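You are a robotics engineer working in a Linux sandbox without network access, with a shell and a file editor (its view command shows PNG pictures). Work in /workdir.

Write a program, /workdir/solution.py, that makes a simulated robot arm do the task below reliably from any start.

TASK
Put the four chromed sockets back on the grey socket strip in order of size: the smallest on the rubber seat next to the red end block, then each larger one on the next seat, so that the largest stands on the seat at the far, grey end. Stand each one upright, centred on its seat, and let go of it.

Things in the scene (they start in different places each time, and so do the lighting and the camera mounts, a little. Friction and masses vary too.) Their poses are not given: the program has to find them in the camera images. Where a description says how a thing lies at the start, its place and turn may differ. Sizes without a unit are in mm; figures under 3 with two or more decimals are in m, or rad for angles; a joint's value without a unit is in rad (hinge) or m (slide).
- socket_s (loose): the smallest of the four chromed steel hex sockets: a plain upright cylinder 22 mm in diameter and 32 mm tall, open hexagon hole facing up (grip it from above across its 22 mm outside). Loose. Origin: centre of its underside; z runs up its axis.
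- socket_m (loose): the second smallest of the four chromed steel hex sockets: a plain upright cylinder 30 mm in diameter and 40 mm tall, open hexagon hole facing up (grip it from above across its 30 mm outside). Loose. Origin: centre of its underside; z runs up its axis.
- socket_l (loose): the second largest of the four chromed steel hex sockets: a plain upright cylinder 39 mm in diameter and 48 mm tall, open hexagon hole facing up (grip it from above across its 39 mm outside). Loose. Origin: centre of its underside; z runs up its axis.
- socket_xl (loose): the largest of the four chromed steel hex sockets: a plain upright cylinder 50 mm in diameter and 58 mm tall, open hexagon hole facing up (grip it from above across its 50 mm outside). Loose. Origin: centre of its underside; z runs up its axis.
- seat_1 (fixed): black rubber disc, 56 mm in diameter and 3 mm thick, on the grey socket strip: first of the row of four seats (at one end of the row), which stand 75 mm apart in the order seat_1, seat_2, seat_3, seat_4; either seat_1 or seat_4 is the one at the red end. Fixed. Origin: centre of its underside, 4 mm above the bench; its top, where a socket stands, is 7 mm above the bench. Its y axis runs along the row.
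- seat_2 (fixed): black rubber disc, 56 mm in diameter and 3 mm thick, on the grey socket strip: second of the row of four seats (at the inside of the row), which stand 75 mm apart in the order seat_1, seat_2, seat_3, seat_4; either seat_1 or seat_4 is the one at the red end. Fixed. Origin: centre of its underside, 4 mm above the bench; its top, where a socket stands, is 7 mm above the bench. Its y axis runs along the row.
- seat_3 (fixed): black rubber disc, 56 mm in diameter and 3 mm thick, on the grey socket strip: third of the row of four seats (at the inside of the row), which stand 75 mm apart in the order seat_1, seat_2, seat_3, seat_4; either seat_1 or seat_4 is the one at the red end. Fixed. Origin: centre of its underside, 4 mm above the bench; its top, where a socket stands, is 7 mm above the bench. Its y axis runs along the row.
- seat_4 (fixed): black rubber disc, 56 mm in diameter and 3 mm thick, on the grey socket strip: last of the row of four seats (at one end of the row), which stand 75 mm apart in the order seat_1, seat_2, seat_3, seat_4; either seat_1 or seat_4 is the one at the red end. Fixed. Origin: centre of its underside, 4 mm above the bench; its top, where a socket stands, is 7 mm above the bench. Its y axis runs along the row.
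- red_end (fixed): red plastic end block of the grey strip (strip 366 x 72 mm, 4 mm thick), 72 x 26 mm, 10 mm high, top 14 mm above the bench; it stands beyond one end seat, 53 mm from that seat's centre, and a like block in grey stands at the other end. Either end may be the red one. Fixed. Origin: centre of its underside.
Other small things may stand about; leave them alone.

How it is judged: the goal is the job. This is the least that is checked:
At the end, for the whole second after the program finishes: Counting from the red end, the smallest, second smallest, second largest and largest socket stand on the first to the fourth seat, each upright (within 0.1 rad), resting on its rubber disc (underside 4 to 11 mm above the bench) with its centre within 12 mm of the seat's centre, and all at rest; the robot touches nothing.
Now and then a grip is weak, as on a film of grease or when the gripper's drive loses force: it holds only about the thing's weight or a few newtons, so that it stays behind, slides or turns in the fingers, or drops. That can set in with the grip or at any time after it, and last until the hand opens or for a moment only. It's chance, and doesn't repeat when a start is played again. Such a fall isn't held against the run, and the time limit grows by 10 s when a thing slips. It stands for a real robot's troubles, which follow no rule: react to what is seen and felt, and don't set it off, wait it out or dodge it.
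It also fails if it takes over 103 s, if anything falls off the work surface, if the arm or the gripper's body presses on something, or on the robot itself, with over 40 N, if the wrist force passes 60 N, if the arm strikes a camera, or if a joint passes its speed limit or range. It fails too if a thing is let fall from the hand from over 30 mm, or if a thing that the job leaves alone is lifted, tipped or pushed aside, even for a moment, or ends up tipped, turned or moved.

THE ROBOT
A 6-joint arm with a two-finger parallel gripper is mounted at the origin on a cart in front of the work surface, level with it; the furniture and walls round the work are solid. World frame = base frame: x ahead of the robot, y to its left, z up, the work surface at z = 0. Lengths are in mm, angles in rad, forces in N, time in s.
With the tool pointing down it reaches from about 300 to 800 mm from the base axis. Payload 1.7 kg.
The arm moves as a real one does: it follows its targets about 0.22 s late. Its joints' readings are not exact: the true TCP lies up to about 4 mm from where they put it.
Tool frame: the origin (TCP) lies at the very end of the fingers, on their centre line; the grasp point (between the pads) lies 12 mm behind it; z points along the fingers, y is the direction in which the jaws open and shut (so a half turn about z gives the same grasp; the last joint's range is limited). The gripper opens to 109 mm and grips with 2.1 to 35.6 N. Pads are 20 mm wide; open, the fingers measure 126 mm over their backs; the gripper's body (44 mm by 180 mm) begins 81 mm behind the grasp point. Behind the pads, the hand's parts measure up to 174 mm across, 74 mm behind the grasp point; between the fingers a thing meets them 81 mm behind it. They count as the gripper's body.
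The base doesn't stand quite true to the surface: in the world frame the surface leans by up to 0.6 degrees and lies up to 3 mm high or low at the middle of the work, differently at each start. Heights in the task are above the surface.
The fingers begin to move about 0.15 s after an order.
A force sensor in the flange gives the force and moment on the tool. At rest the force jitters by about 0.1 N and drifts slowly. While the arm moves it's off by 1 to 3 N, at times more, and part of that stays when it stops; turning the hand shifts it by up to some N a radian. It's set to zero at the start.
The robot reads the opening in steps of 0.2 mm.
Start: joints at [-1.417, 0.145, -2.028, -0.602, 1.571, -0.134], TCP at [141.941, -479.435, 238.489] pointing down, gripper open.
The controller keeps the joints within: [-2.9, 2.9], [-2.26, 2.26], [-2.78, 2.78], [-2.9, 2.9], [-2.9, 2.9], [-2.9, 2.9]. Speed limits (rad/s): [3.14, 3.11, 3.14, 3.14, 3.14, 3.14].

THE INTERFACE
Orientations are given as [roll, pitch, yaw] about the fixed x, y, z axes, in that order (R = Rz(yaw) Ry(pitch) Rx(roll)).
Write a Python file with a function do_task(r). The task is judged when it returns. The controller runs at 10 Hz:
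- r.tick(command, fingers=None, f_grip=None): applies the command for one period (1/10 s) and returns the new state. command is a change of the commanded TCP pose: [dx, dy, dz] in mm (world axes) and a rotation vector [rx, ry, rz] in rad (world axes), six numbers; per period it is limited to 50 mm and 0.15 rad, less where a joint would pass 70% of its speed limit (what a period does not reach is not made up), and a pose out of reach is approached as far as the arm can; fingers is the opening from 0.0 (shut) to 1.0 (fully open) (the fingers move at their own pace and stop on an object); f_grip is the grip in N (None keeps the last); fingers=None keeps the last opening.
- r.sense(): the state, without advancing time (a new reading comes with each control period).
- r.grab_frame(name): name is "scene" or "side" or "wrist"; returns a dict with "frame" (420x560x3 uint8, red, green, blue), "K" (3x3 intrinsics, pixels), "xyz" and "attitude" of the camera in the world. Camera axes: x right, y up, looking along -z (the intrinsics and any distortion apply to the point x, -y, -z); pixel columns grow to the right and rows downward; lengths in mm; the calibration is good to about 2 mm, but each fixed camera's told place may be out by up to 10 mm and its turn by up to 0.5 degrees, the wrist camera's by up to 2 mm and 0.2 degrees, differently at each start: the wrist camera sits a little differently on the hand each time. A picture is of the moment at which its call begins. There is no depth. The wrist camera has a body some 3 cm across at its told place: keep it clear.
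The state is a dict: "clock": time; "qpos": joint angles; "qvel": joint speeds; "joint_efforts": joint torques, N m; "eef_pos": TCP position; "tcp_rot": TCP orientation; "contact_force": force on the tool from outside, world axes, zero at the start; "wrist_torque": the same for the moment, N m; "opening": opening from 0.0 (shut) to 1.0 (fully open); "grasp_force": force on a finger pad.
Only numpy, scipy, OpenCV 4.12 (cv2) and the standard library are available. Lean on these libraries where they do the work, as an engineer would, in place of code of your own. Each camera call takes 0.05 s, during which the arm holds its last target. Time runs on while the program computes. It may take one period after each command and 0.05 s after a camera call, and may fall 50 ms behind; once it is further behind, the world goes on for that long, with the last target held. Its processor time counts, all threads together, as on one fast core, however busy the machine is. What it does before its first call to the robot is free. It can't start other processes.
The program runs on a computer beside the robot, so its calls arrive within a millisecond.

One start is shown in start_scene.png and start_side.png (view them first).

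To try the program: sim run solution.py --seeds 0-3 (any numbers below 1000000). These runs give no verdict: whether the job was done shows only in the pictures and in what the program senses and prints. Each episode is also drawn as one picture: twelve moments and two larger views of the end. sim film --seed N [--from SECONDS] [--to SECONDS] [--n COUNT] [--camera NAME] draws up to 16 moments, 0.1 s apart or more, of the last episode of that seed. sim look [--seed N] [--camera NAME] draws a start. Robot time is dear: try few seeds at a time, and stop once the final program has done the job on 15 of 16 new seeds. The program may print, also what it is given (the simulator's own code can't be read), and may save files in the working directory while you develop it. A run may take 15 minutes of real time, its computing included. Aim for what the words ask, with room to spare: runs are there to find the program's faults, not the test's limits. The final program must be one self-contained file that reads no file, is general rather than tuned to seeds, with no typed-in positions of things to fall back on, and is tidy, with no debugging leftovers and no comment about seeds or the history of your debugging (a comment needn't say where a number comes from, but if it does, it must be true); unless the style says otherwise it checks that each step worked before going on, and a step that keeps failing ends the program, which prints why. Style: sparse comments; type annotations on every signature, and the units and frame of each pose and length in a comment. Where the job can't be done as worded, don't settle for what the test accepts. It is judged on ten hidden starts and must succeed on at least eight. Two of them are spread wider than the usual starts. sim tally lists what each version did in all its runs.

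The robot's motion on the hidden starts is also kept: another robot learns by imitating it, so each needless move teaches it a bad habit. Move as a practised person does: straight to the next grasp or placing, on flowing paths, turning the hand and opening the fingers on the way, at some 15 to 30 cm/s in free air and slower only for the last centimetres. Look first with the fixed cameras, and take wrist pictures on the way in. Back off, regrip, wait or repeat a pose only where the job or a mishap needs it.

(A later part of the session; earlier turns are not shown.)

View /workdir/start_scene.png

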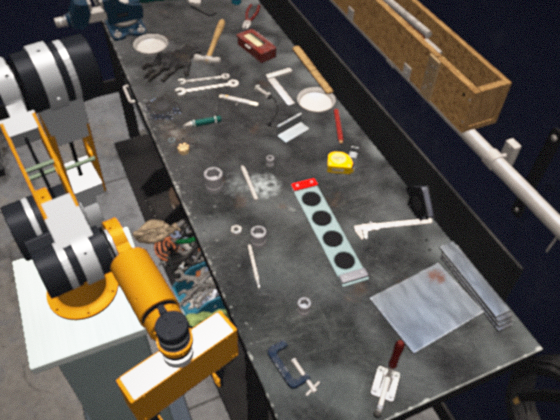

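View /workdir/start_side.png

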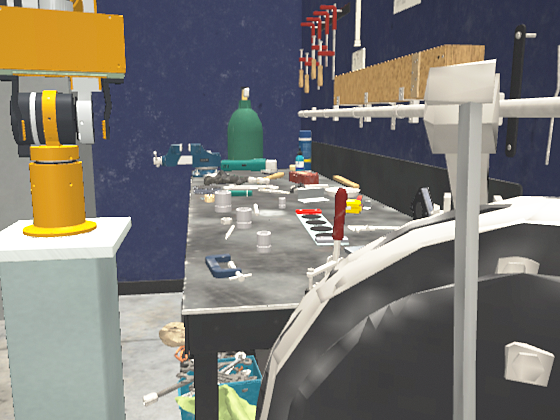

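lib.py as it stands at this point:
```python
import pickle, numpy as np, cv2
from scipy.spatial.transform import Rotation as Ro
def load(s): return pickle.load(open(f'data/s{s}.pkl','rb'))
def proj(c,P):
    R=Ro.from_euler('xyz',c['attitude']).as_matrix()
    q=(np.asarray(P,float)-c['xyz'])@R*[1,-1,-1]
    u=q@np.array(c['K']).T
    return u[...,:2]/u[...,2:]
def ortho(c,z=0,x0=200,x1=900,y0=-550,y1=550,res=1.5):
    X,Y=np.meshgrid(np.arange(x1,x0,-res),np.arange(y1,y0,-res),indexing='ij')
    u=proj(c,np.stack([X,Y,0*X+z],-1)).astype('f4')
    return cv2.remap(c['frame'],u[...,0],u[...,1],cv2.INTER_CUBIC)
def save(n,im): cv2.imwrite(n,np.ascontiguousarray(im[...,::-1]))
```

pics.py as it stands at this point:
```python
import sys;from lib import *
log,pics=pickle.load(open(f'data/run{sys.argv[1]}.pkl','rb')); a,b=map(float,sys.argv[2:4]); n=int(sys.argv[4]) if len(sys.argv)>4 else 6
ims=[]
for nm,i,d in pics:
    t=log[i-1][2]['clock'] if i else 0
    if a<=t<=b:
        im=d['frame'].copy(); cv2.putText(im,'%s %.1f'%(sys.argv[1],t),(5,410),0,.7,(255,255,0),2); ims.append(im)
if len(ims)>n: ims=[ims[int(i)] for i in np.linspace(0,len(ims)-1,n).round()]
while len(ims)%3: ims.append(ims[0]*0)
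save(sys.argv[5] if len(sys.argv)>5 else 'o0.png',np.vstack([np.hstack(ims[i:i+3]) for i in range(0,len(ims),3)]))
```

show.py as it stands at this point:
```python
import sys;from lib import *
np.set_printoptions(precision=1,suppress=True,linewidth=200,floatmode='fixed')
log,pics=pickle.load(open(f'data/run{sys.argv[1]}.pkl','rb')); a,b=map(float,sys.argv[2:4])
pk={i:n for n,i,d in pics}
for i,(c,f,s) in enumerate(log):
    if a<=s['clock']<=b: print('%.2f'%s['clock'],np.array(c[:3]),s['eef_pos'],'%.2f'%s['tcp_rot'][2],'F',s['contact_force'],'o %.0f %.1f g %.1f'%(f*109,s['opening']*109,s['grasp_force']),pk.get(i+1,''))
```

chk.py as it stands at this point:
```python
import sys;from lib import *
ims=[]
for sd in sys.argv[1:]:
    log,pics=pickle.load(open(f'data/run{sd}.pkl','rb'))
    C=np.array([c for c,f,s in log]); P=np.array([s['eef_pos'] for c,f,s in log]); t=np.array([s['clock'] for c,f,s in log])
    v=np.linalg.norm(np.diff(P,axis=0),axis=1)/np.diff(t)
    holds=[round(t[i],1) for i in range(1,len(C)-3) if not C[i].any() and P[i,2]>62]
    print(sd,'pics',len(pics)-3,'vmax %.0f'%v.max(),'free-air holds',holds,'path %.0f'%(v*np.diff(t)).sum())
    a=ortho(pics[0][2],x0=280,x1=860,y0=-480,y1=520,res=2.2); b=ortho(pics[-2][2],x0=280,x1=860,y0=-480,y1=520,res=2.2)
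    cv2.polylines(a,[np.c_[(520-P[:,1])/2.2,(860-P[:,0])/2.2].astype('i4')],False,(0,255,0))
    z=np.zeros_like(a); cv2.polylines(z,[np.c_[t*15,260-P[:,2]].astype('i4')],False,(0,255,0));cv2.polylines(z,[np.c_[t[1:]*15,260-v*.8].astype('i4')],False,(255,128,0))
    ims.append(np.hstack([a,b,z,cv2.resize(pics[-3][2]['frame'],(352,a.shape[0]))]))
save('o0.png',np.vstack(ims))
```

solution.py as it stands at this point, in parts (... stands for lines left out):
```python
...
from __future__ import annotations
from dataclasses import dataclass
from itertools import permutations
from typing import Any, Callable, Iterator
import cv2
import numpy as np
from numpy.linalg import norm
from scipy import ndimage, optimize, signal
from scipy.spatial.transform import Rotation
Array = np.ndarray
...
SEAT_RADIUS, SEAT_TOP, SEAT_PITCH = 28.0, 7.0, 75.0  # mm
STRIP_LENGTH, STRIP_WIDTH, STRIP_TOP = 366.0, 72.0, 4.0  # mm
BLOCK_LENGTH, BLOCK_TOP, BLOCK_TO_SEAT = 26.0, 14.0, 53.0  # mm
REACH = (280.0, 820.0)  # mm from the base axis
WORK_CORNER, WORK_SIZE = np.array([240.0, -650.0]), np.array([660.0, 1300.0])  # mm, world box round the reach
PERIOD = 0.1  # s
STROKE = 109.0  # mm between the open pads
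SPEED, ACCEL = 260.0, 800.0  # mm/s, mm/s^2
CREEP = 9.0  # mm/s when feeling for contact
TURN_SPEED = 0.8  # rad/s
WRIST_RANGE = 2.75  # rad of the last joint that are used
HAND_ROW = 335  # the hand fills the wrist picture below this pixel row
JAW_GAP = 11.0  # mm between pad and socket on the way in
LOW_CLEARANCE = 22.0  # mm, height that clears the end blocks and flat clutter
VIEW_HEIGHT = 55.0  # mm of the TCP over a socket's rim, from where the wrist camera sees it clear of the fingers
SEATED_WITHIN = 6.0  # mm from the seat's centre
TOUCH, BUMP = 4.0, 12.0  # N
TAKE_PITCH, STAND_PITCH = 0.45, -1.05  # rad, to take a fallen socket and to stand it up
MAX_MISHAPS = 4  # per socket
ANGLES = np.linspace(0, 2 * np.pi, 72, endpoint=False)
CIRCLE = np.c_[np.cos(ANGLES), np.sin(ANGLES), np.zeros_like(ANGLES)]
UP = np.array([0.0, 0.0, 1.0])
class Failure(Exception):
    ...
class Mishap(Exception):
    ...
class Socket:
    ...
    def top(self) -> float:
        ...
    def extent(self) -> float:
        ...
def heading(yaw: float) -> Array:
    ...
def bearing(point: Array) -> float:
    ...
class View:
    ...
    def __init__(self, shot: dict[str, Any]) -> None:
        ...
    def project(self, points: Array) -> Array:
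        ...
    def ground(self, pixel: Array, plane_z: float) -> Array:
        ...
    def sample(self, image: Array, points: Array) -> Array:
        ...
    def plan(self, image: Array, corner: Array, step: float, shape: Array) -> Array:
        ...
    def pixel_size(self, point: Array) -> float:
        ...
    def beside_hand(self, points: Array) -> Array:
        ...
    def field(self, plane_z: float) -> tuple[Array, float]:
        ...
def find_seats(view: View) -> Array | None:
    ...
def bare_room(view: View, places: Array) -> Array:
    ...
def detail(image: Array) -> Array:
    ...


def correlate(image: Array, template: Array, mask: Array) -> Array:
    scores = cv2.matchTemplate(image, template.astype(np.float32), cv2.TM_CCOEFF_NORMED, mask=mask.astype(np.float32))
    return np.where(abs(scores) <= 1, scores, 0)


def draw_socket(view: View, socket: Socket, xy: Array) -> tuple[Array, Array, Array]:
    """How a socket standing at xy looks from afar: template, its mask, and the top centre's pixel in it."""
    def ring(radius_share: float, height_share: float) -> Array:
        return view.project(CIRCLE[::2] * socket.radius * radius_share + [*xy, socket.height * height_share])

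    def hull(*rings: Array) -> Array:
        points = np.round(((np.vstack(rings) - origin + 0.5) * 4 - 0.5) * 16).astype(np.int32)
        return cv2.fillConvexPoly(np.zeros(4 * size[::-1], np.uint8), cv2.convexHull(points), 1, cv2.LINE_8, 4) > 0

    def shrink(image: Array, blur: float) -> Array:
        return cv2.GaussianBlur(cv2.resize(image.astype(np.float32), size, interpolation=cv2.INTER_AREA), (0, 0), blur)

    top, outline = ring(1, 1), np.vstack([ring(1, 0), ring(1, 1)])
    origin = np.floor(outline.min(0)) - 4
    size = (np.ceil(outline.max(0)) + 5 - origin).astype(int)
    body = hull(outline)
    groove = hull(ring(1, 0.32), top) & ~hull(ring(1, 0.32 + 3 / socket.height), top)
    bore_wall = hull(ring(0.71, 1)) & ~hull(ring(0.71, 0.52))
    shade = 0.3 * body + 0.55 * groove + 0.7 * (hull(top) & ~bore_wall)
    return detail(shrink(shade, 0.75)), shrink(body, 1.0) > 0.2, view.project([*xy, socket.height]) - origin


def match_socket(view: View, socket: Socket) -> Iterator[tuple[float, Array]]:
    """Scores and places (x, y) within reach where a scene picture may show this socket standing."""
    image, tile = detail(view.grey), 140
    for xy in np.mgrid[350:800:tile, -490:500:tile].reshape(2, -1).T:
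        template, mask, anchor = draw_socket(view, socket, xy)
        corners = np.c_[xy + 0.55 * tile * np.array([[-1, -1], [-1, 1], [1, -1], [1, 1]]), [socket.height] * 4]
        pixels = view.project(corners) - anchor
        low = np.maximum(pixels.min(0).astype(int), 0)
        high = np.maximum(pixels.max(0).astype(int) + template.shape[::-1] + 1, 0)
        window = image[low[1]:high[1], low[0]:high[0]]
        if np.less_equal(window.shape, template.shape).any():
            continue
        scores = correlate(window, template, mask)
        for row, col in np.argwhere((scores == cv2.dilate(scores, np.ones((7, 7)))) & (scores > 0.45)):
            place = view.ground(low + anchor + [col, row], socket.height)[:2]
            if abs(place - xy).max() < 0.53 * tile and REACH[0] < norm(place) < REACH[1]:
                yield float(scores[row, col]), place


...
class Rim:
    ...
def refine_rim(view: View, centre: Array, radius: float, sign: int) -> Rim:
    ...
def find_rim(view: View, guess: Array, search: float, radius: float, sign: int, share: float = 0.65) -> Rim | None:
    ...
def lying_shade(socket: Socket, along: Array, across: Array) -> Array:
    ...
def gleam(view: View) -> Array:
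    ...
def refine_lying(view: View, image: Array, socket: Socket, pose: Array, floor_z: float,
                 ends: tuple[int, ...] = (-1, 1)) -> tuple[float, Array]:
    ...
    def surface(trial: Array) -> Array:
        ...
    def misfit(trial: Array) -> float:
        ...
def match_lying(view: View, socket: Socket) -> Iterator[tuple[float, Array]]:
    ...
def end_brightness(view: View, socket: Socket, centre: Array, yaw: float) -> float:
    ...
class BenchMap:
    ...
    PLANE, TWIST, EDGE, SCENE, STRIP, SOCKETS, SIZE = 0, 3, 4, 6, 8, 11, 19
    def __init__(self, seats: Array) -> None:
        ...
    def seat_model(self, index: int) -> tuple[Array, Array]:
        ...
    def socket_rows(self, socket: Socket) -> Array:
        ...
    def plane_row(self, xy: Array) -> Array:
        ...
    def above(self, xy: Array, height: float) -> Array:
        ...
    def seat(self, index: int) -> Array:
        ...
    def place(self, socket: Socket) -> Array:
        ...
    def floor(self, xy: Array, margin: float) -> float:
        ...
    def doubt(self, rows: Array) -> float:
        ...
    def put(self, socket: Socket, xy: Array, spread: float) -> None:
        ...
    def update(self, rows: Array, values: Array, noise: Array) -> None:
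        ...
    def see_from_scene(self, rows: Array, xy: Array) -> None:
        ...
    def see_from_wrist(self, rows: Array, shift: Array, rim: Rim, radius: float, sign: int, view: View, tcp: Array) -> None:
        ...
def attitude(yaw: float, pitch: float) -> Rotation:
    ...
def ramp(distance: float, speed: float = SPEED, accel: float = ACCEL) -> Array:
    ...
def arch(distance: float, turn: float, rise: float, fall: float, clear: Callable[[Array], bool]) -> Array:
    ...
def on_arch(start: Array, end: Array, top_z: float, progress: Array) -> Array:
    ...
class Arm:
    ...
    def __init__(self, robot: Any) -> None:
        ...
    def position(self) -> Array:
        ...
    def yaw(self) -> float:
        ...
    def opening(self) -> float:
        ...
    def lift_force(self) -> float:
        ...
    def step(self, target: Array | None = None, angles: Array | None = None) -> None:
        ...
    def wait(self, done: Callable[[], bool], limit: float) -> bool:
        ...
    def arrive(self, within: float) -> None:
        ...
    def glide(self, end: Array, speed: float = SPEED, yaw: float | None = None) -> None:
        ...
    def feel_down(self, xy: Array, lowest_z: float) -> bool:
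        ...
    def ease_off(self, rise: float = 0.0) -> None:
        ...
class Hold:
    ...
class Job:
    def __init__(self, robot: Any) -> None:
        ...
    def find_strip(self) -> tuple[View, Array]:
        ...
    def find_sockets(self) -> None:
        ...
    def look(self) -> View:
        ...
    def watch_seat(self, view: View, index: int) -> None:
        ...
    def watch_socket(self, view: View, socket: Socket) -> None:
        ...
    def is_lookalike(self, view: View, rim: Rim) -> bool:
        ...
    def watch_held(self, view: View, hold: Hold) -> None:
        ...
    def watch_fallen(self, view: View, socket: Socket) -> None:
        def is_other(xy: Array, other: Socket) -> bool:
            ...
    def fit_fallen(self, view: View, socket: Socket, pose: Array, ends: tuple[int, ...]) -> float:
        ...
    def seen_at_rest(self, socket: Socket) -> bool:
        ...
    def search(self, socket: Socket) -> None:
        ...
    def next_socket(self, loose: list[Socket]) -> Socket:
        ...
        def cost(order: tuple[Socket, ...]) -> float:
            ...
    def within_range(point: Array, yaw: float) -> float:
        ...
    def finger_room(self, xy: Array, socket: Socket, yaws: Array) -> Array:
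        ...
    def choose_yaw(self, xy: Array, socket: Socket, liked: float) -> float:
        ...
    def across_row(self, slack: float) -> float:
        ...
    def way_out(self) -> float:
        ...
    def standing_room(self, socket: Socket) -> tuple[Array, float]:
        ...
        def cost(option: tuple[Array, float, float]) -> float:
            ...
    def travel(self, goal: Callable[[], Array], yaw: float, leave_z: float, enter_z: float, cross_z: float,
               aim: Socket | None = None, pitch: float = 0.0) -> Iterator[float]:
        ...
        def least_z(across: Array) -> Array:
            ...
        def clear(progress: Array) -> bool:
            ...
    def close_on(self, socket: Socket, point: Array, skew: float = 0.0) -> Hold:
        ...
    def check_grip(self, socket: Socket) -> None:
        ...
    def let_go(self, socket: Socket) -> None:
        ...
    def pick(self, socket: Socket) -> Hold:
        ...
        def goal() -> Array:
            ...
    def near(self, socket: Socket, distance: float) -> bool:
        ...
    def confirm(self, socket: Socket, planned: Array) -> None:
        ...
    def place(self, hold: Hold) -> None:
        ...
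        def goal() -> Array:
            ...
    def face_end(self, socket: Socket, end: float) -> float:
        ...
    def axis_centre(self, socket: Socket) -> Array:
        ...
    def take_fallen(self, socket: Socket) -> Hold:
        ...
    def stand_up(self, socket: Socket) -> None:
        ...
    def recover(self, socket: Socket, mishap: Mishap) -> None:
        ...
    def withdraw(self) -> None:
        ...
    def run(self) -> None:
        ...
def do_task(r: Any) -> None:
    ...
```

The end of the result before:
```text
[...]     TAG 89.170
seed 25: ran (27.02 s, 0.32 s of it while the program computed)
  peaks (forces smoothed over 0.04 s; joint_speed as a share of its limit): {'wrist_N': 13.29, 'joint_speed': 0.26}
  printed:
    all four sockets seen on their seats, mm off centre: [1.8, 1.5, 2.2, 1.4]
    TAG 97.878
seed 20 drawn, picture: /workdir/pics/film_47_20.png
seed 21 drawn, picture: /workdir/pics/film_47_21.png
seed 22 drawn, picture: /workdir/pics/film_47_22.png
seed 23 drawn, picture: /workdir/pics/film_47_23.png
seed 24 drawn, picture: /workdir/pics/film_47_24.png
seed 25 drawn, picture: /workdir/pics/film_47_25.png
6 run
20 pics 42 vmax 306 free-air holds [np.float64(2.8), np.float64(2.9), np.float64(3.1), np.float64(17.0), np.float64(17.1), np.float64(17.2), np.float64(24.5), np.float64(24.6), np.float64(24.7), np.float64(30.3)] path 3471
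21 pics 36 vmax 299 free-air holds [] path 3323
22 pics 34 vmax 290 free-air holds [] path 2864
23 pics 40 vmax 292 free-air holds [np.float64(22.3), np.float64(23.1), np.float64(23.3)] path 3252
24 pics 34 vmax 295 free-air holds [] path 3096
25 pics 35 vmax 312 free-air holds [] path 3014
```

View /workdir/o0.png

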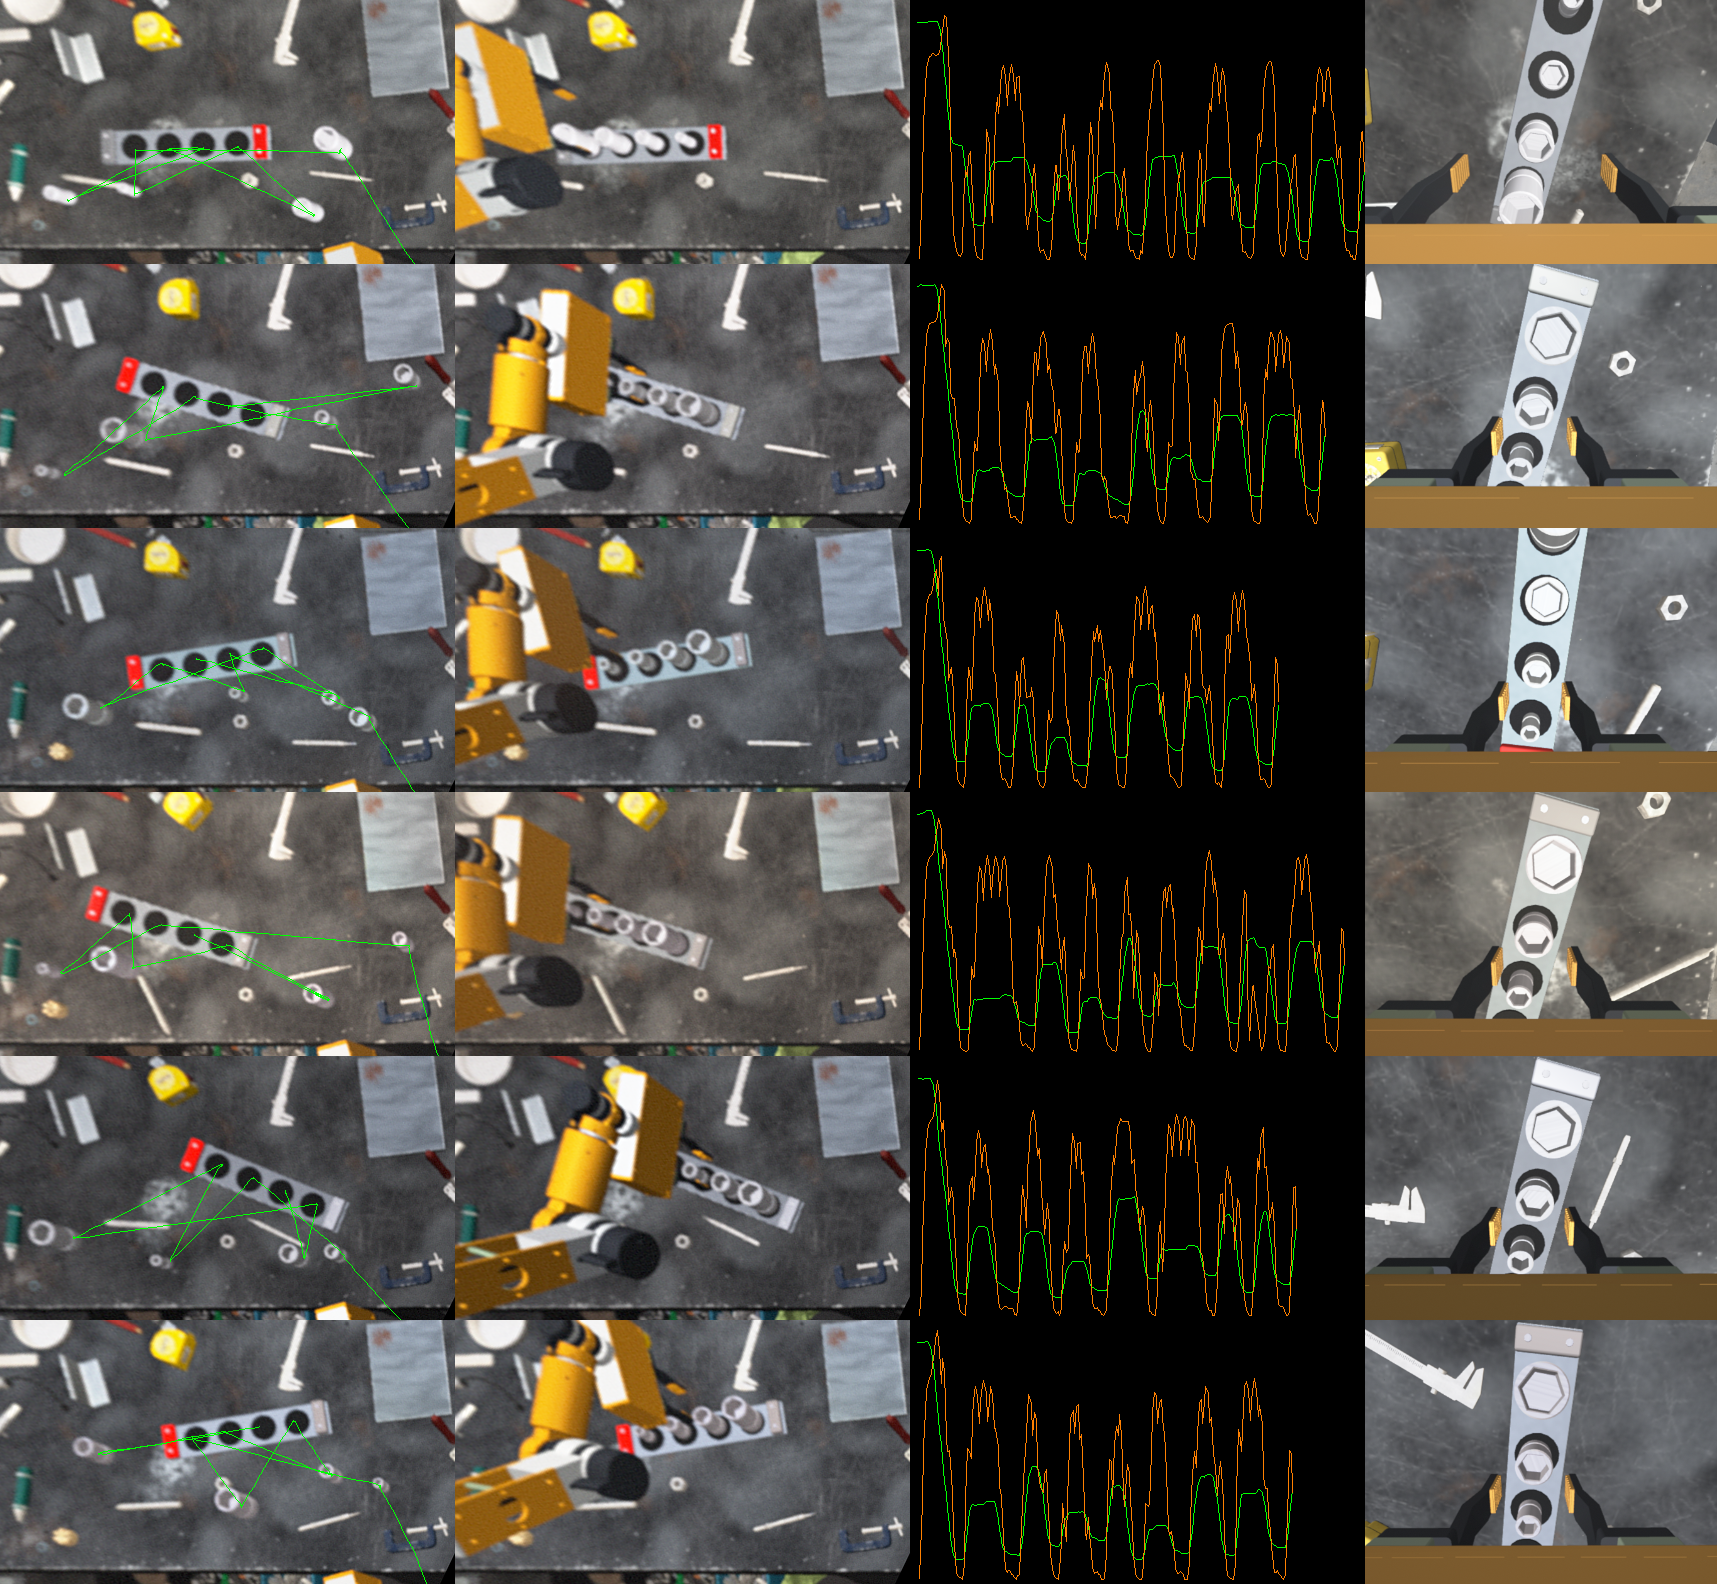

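```bash
cd /workdir; python3 - <<'E'
from solution import *
import pickle
from lib import save
SS=[Socket(0, "socket_s", 11.0, 32.0, 17.0, 12.0), Socket(1, "socket_m", 15.0, 40.0, 19.0, 12.0),Socket(2, "socket_l", 19.5, 48.0, 24.0, 14.0), Socket(3, "socket_xl", 25.0, 58.0, 32.0, 17.0)]
log,pics=pickle.load(open('data/run20.pkl','rb'))
v=View(pics[0][2])
for s in SS: print([(round(a,2),b.round().tolist()) for a,b in sorted(match_socket(v,s),key=lambda m:-m[0])[:4]])
print([(round(s['clock'],1),s['contact_force'].round().tolist()) for c,f,s in log if norm(s['contact_force'])>10])
w=[d['frame'] for n,i,d in pics if n=='wrist']
ims=[cv2.resize(pics[0][2]['frame'][110:320,130:410],(560,420),interpolation=cv2.INTER_CUBIC)]+[w[i] for i in (1,4,9,11,13,-5,-4,-3)]
save('o0.png',np.vstack([np.hstack(ims[i:i+3]) for i in (0,3,6)]))
d=pickle.load(open('data/s0.pkl','rb'))
for n,box in (('scene',(320,370,395,425)),):
    f=d[n]['frame'].astype(int); m=(f[...,0]>1.8*f[...,1]+10); m[:box[0]]=0;m[box[1]:]=0;m[:,:box[2]]=0;m[:,box[3]:]=0; r,c=np.nonzero(m); u1=(c[r.argmin()],r.min())
f=d['side']['frame'].astype(int); m=(f[...,0]>1.8*f[...,1]+10); m[:150]=0; m[:,:300]=0
n,l,st,_=cv2.connectedComponentsWithStats(m.astype('u1')); k=1+st[1:,3].argmax(); u2=(st[k,0]+st[k,2]/2,st[k,1])
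a,b=View(d['scene']),View(d['side'])
print(optimize.least_squares(lambda p:np.r_[a.project(p)-u1,b.project(p)-u2],[550,-480,150]).x,u1,u2)
E
python3 pics.py 21 20 23.5 3 o1.png
```

View /workdir/o0.png

View /workdir/o1.png

```text
[(0.64, [438.0, 219.0]), (0.54, [527.0, -522.0]), (0.54, [654.0, 466.0]), (0.53, [437.0, 447.0])]
[(0.66, [425.0, 364.0]), (0.59, [451.0, -57.0]), (0.52, [285.0, 446.0]), (0.5, [378.0, -200.0])]
[(0.64, [391.0, -175.0]), (0.46, [380.0, -201.0])]
[(0.69, [534.0, -230.0])]
[(9.1, [-7.0, -2.0, 6.0]), (15.0, [-10.0, 0.0, 16.0]), (15.1, [-10.0, 1.0, 18.0]), (22.5, [-11.0, -2.0, 14.0]), (22.6, [-16.0, -3.0, 22.0]), (29.4, [-19.0, -1.0, 23.0]), (29.5, [-11.0, -0.0, 16.0])]
[ 572.67825127 -480.89969333  155.83424819] (np.int64(413), np.int64(325)) (np.float64(348.0), np.int32(186))
```

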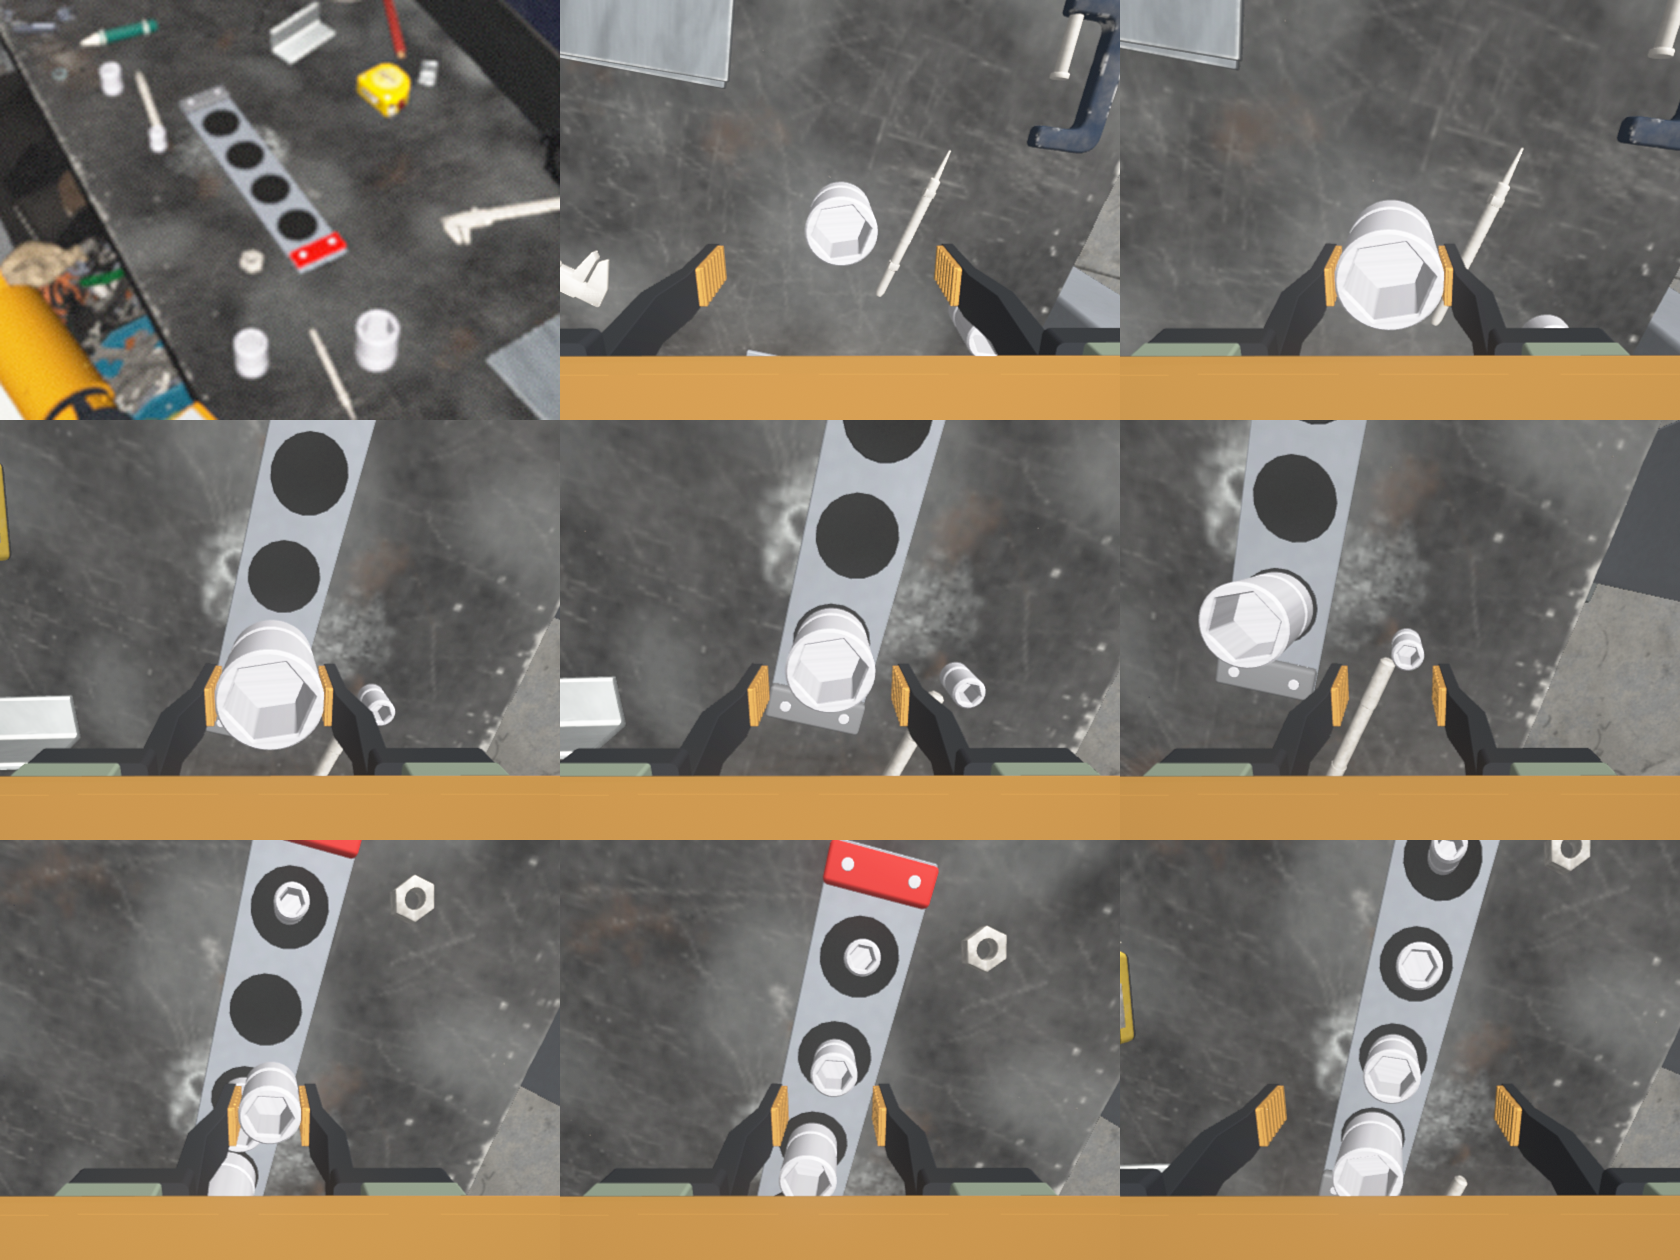

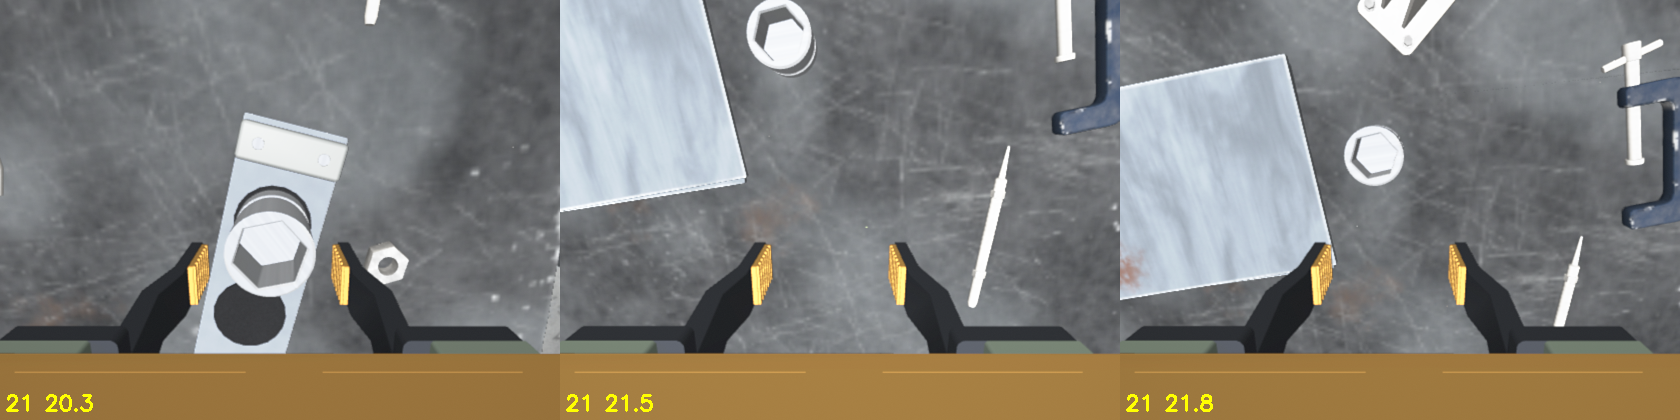

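```bash
cd /workdir; python3 show.py 20 28.5 29.7; mkdir -p looks; for s in $(seq 100 171); do f=$(sim look --seed $s | sed 's/picture: //'); mv $f looks/$s.png; done
python3 - <<'E'
s=open('solution.py').read()
def rep(a,b):
    global s
    assert s.count(a)==1,(s.count(a),a); s=s.replace(a,b)
rep('''def draw_socket(view: View, socket: Socket, xy: Array) -> tuple[Array, Array, Array]:
    """How a socket standing at xy looks from afar: template, its mask, and the top centre's pixel in it."""''',
'''def draw_socket(view: View, socket: Socket, xy: Array, wall: float) -> tuple[Array, Array, Array]:
    """How a socket standing at xy looks from afar: template, its mask, and the top centre's pixel in it.

    wall is the brightness of its walls, from 0 (like the bench) to 1 (like its top).
    """''')
rep("0.3 * body + 0.55 * groove + 0.7 * (hull(top) & ~bore_wall)","wall * body + (1 - wall) * (0.8 * groove + (hull(top) & ~bore_wall))")
rep("def match_socket(view: View, socket: Socket)","def match_socket(view: View, socket: Socket, wall: float)")
rep("draw_socket(view, socket, xy)","draw_socket(view, socket, xy, wall)")
open('solution.py','w').write(s)
E
cat > lk.py <<'E'
from solution import *
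import pickle
from lib import load,save
from multiprocessing import Pool
SS=[Socket(0, "socket_s", 11.0, 32.0, 17.0, 12.0), Socket(1, "socket_m", 15.0, 40.0, 19.0, 12.0),Socket(2, "socket_l", 19.5, 48.0, 24.0, 14.0), Socket(3, "socket_xl", 25.0, 58.0, 32.0, 17.0)]
D=[load(s)['scene'] for s in range(20)]
cal=dict(K=D[0]['K'],xyz=np.mean([d['xyz'] for d in D],0),attitude=np.mean([d['attitude'] for d in D],0))
def one(sd):
    v=View(dict(cal,frame=cv2.imread(f'looks/{sd}.png')[...,::-1])) if sd>=100 else View(pickle.load(open(f'data/run{sd}.pkl','rb'))[1][0][2])
    res=[]
    for wall in (.3,.6,.9):
        M=sorted([(a,s.index,xy) for s in SS for a,xy in match_socket(v,s,wall)],key=lambda m:-m[0]); tk={};nxt=0
        for a,k,xy in M:
            if all(norm(xy-o[1])>25 for o in tk.values()):
                if k not in tk: tk[k]=(a,xy)
                else: nxt=max(nxt,a)
        res.append(([tk.get(k,(0,np.array([500,0]))) for k in range(4)],nxt))
    b=max(res,key=lambda r:sum(a for a,_ in r[0]))
    txt='%d '%sd+' | '.join(' '.join('%.2f'%a for a,_ in r[0])+' (%.2f)'%r[1] for r in res)+('' if find_seats(v) is not None else ' NOSTRIP')+(' LOW' if min(a for a,_ in b[0])<.72 else '')
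    im=v.rgb.astype('u1').copy()
    for k,(a,xy) in enumerate(b[0]): u=v.project(np.r_[xy,SS[k].height]).astype(int); cv2.putText(im,'smlX'[k],(int(u[0])+9,int(u[1])),0,.4,(255,255,0))
    u=v.project(np.r_[find_seats(v)[0],7]).astype(int); cv2.circle(im,(int(u[0]),int(u[1])),2,(0,255,0),-1)
    cv2.putText(im,str(sd),(155,345),0,.45,(0,255,255)); return txt,im[110:350,150:400],min(a for a,_ in b[0])
o=Pool(4).map(one,[20]+list(range(100,172)))
for t,_,_ in o: print(t)
ims=[a[1] for a in sorted(o,key=lambda a:a[2])[:21]]
save('o0.png',np.vstack([np.hstack(ims[i:i+7]) for i in range(0,21,7)]))
E
python3 lk.py
```

View /workdir/o0.png

```text
28.57 [  0.0   0.0 -11.9] [532.9  74.3  66.0] -1.29 F [ 0.9 -0.9 -0.1] o 0 29.6 g 12.0 
28.68 [ 0.0  0.0 -5.9] [533.2  73.2  51.9] -1.29 F [ 0.9  0.3 -0.3] o 0 29.6 g 12.0 
28.77 [ 0.0  0.0 -1.5] [532.8  72.8  40.5] -1.29 F [-0.3  0.4 -1.1] o 0 29.6 g 12.0 
28.88 [ 0.0  0.0 -0.9] [532.8  72.4  34.1] -1.29 F [ 0.6  0.0 -0.7] o 0 29.6 g 12.0 
28.98 [ 0.0  0.0 -0.9] [533.3  72.0  31.6] -1.29 F [-0.4  0.3 -0.5] o 0 29.6 g 12.0 
29.07 [ 0.0  0.0 -0.9] [533.7  71.7  30.5] -1.29 F [-0.3  1.0 -0.4] o 0 29.6 g 12.0 
29.18 [ 0.0  0.0 -0.9] [533.7  71.6  29.3] -1.29 F [-0.1  0.7 -0.8] o 0 29.6 g 12.0 
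29.27 [ 0.0  0.0 -0.9] [534.0  71.5  28.3] -1.29 F [-1.6  0.2  1.6] o 0 29.6 g 12.0 
29.38 [ 0.0  0.0 -0.9] [534.4  71.4  28.2] -1.29 F [-19.2  -1.5  22.9] o 0 29.8 g 12.1 
29.48 [0.0 0.0 3.9] [535.0  71.5  28.2] -1.29 F [-11.3  -0.4  16.5] o 44 29.8 g 12.1 
29.57 [0.0 0.0 0.0] [535.0  71.5  28.1] -1.29 F [0.0 0.3 0.6] o 44 33.1 g 0.0 
29.68 [0.0 0.0 3.0] [535.1  71.5  28.1] -1.29 F [-0.0  0.1  0.8] o 44 42.3 g 0.0 
20 0.65 0.66 0.64 0.69 (0.59) | 0.75 0.76 0.79 0.78 (0.56) | 0.81 0.82 0.87 0.76 (0.58)
100 0.85 0.84 0.81 0.76 (0.63) | 0.66 0.64 0.73 0.60 (0.57) | 0.52 0.00 0.49 0.00 (0.49)
101 0.74 0.88 0.81 0.86 (0.62) | 0.71 0.78 0.71 0.72 (0.56) | 0.56 0.51 0.00 0.48 (0.48)
102 0.90 0.89 0.88 0.82 (0.68) | 0.77 0.78 0.74 0.75 (0.56) | 0.51 0.55 0.00 0.52 (0.47)
103 0.83 0.86 0.86 0.72 (0.68) | 0.77 0.74 0.70 0.60 (0.61) | 0.55 0.48 0.47 0.00 (0.49)
104 0.85 0.81 0.85 0.81 (0.55) | 0.78 0.74 0.68 0.75 (0.56) | 0.61 0.53 0.00 0.55 (0.54)
105 0.83 0.74 0.90 0.79 (0.64) | 0.72 0.61 0.79 0.64 (0.50) | 0.50 0.00 0.50 0.00 (0.47)
106 0.65 0.84 0.82 0.82 (0.59) | 0.64 0.85 0.75 0.82 (0.56) | 0.59 0.71 0.52 0.66 (0.53) LOW
107 0.82 0.85 0.87 0.91 (0.66) | 0.69 0.73 0.76 0.83 (0.58) | 0.55 0.47 0.51 0.57 (0.50)
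108 0.83 0.86 0.83 0.88 (0.71) | 0.69 0.78 0.64 0.77 (0.62) | 0.49 0.54 0.46 0.49 (0.46)
109 0.81 0.83 0.87 0.82 (0.63) | 0.67 0.79 0.79 0.75 (0.54) | 0.49 0.59 0.55 0.54 (0.47)
110 0.83 0.89 0.88 0.83 (0.58) | 0.71 0.80 0.81 0.75 (0.58) | 0.56 0.63 0.60 0.51 (0.53)
111 0.77 0.72 0.74 0.75 (0.61) | 0.79 0.82 0.78 0.81 (0.52) | 0.70 0.75 0.72 0.76 (0.53)
112 0.90 0.70 0.81 0.82 (0.67) | 0.81 0.61 0.68 0.76 (0.52) | 0.62 0.46 0.56 0.56 (0.52) LOW
113 0.82 0.84 0.84 0.87 (0.61) | 0.77 0.76 0.75 0.78 (0.54) | 0.61 0.53 0.51 0.52 (0.50)
114 0.89 0.90 0.80 0.85 (0.61) | 0.78 0.78 0.76 0.76 (0.57) | 0.58 0.53 0.59 0.52 (0.51)
115 0.81 0.82 0.88 0.79 (0.65) | 0.57 0.70 0.71 0.68 (0.51) | 0.54 0.00 0.45 0.45 (0.50)
116 0.85 0.84 0.88 0.86 (0.68) | 0.76 0.80 0.78 0.77 (0.62) | 0.63 0.58 0.55 0.56 (0.54)
117 0.57 0.62 0.74 0.69 (0.61) | 0.55 0.73 0.81 0.77 (0.53) | 0.56 0.70 0.75 0.74 (0.54) LOW
118 0.67 0.85 0.79 0.84 (0.60) | 0.60 0.75 0.66 0.76 (0.58) | 0.57 0.48 0.00 0.52 (0.49) LOW
119 0.89 0.89 0.88 0.85 (0.68) | 0.78 0.75 0.79 0.76 (0.56) | 0.56 0.60 0.52 0.52 (0.48)
120 0.79 0.83 0.90 0.82 (0.59) | 0.73 0.73 0.75 0.66 (0.56) | 0.53 0.56 0.00 0.00 (0.50)
121 0.69 0.80 0.84 0.87 (0.61) | 0.69 0.67 0.79 0.76 (0.49) | 0.57 0.00 0.58 0.48 (0.48) LOW
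122 0.89 0.89 0.91 0.71 (0.64) | 0.79 0.78 0.78 0.68 (0.62) | 0.61 0.57 0.51 0.51 (0.49) LOW
123 0.79 0.84 0.80 0.84 (0.66) | 0.73 0.73 0.69 0.76 (0.53) | 0.54 0.51 0.00 0.51 (0.47)
124 0.90 0.84 0.85 0.74 (0.65) | 0.76 0.71 0.72 0.66 (0.61) | 0.53 0.56 0.49 0.00 (0.53)
125 0.88 0.85 0.84 0.89 (0.63) | 0.70 0.68 0.67 0.80 (0.58) | 0.51 0.53 0.00 0.53 (0.49)
126 0.75 0.84 0.79 0.84 (0.68) | 0.73 0.77 0.76 0.70 (0.53) | 0.57 0.50 0.58 0.50 (0.53)
127 0.84 0.88 0.91 0.82 (0.60) | 0.83 0.81 0.86 0.77 (0.51) | 0.67 0.64 0.65 0.60 (0.56)
128 0.82 0.86 0.89 0.84 (0.64) | 0.80 0.71 0.78 0.67 (0.53) | 0.61 0.52 0.50 0.00 (0.48)
129 0.89 0.85 0.92 0.85 (0.64) | 0.77 0.76 0.85 0.81 (0.59) | 0.64 0.50 0.59 0.60 (0.49)
130 0.78 0.84 0.77 0.79 (0.62) | 0.74 0.82 0.78 0.76 (0.57) | 0.73 0.74 0.67 0.60 (0.55)
131 0.84 0.82 0.82 0.86 (0.66) | 0.68 0.70 0.69 0.76 (0.57) | 0.52 0.48 0.00 0.49 (0.48)
132 0.86 0.78 0.86 0.84 (0.60) | 0.85 0.81 0.80 0.83 (0.53) | 0.70 0.66 0.61 0.68 (0.57)
133 0.58 0.66 0.73 0.71 (0.63) | 0.72 0.59 0.80 0.75 (0.55) | 0.75 0.55 0.73 0.66 (0.56) LOW
134 0.83 0.84 0.76 0.82 (0.66) | 0.70 0.73 0.68 0.77 (0.55) | 0.52 0.61 0.46 0.59 (0.52)
135 0.88 0.87 0.87 0.81 (0.65) | 0.77 0.75 0.74 0.71 (0.50) | 0.47 0.53 0.00 0.52 (0.46)
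136 0.83 0.89 0.86 0.82 (0.68) | 0.69 0.77 0.72 0.70 (0.53) | 0.46 0.47 0.50 0.00 (0.46)
137 0.87 0.80 0.81 0.79 (0.66) | 0.74 0.67 0.68 0.63 (0.60) | 0.57 0.48 0.00 0.00 (0.49)
138 0.77 0.86 0.90 0.87 (0.65) | 0.63 0.76 0.82 0.75 (0.58) | 0.50 0.57 0.58 0.46 (0.46)
139 0.85 0.88 0.78 0.84 (0.65) | 0.76 0.72 0.75 0.76 (0.54) | 0.59 0.52 0.57 0.51 (0.48)
140 0.75 0.81 0.77 0.85 (0.63) | 0.73 0.82 0.73 0.83 (0.60) | 0.67 0.78 0.56 0.65 (0.51)
141 0.75 0.81 0.75 0.82 (0.69) | 0.75 0.83 0.66 0.77 (0.61) | 0.63 0.70 0.48 0.63 (0.53)
142 0.88 0.77 0.77 0.71 (0.67) | 0.77 0.66 0.67 0.66 (0.61) | 0.52 0.46 0.46 0.49 (0.51) LOW
143 0.77 0.83 0.91 0.87 (0.66) | 0.66 0.65 0.84 0.74 (0.56) | 0.53 0.50 0.62 0.56 (0.49)
144 0.89 0.61 0.87 0.92 (0.64) | 0.76 0.57 0.79 0.82 (0.51) | 0.49 0.00 0.53 0.55 (0.47) LOW
145 0.81 0.83 0.85 0.90 (0.55) | 0.76 0.77 0.73 0.81 (0.53) | 0.61 0.54 0.55 0.55 (0.55)
146 0.88 0.81 0.74 0.80 (0.59) | 0.77 0.69 0.63 0.70 (0.56) | 0.48 0.56 0.00 0.46 (0.48)
147 0.84 0.87 0.91 0.84 (0.60) | 0.76 0.72 0.81 0.73 (0.56) | 0.68 0.51 0.56 0.52 (0.52)
148 0.78 0.77 0.86 0.84 (0.69) | 0.70 0.63 0.73 0.72 (0.62) | 0.54 0.47 0.46 0.00 (0.49)
149 0.86 0.88 0.86 0.87 (0.62) | 0.74 0.77 0.81 0.75 (0.56) | 0.62 0.48 0.60 0.55 (0.57)
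150 0.85 0.77 0.84 0.87 (0.64) | 0.69 0.67 0.71 0.77 (0.61) | 0.53 0.00 0.00 0.48 (0.45)
151 0.66 0.66 0.64 0.64 (0.59) | 0.75 0.71 0.66 0.67 (0.54) | 0.67 0.69 0.65 0.62 (0.52) LOW
152 0.85 0.84 0.86 0.91 (0.63) | 0.74 0.72 0.76 0.82 (0.59) | 0.61 0.58 0.58 0.59 (0.57)
153 0.79 0.72 0.82 0.78 (0.58) | 0.75 0.70 0.79 0.80 (0.55) | 0.69 0.54 0.64 0.67 (0.56)
154 0.64 0.67 0.73 0.73 (0.60) | 0.70 0.81 0.81 0.76 (0.49) | 0.79 0.79 0.75 0.66 (0.54) LOW
155 0.88 0.90 0.87 0.88 (0.64) | 0.72 0.76 0.77 0.78 (0.51) | 0.63 0.57 0.49 0.53 (0.50)
156 0.72 0.80 0.84 0.85 (0.62) | 0.72 0.82 0.89 0.83 (0.62) | 0.57 0.66 0.79 0.65 (0.50) LOW
157 0.78 0.81 0.88 0.88 (0.61) | 0.73 0.76 0.80 0.82 (0.57) | 0.54 0.63 0.54 0.61 (0.50)
158 0.88 0.67 0.86 0.82 (0.60) | 0.73 0.57 0.76 0.69 (0.57) | 0.53 0.00 0.49 0.00 (0.52) LOW
159 0.78 0.81 0.79 0.82 (0.67) | 0.69 0.68 0.61 0.72 (0.61) | 0.50 0.00 0.46 0.47 (0.45)
160 0.88 0.81 0.87 0.79 (0.64) | 0.81 0.74 0.78 0.76 (0.61) | 0.66 0.51 0.64 0.58 (0.49)
161 0.79 0.78 0.83 0.82 (0.67) | 0.69 0.64 0.72 0.73 (0.54) | 0.50 0.51 0.46 0.52 (0.47)
162 0.68 0.61 0.79 0.85 (0.59) | 0.78 0.69 0.77 0.83 (0.57) | 0.73 0.67 0.61 0.66 (0.57) LOW
163 0.78 0.86 0.81 0.84 (0.62) | 0.75 0.80 0.79 0.81 (0.57) | 0.69 0.74 0.62 0.62 (0.55)
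164 0.74 0.65 0.80 0.83 (0.61) | 0.68 0.61 0.75 0.75 (0.52) | 0.49 0.46 0.55 0.55 (0.00) LOW
165 0.80 0.88 0.84 0.83 (0.65) | 0.74 0.79 0.78 0.74 (0.57) | 0.62 0.51 0.56 0.47 (0.49)
166 0.82 0.85 0.80 0.73 (0.66) | 0.66 0.70 0.69 0.66 (0.50) | 0.53 0.00 0.00 0.47 (0.51)
167 0.76 0.75 0.85 0.85 (0.63) | 0.64 0.63 0.77 0.78 (0.56) | 0.49 0.00 0.51 0.57 (0.48)
168 0.70 0.74 0.71 0.71 (0.55) | 0.82 0.81 0.79 0.79 (0.49) | 0.80 0.73 0.79 0.73 (0.56)
169 0.87 0.82 0.78 0.83 (0.70) | 0.73 0.68 0.68 0.71 (0.51) | 0.46 0.00 0.00 0.00 (0.45)
170 0.84 0.77 0.85 0.84 (0.60) | 0.76 0.65 0.79 0.76 (0.55) | 0.65 0.46 0.62 0.55 (0.50)
171 0.74 0.89 0.86 0.84 (0.62) | 0.56 0.80 0.74 0.77 (0.61) | 0.49 0.61 0.59 0.58 (0.48)
```

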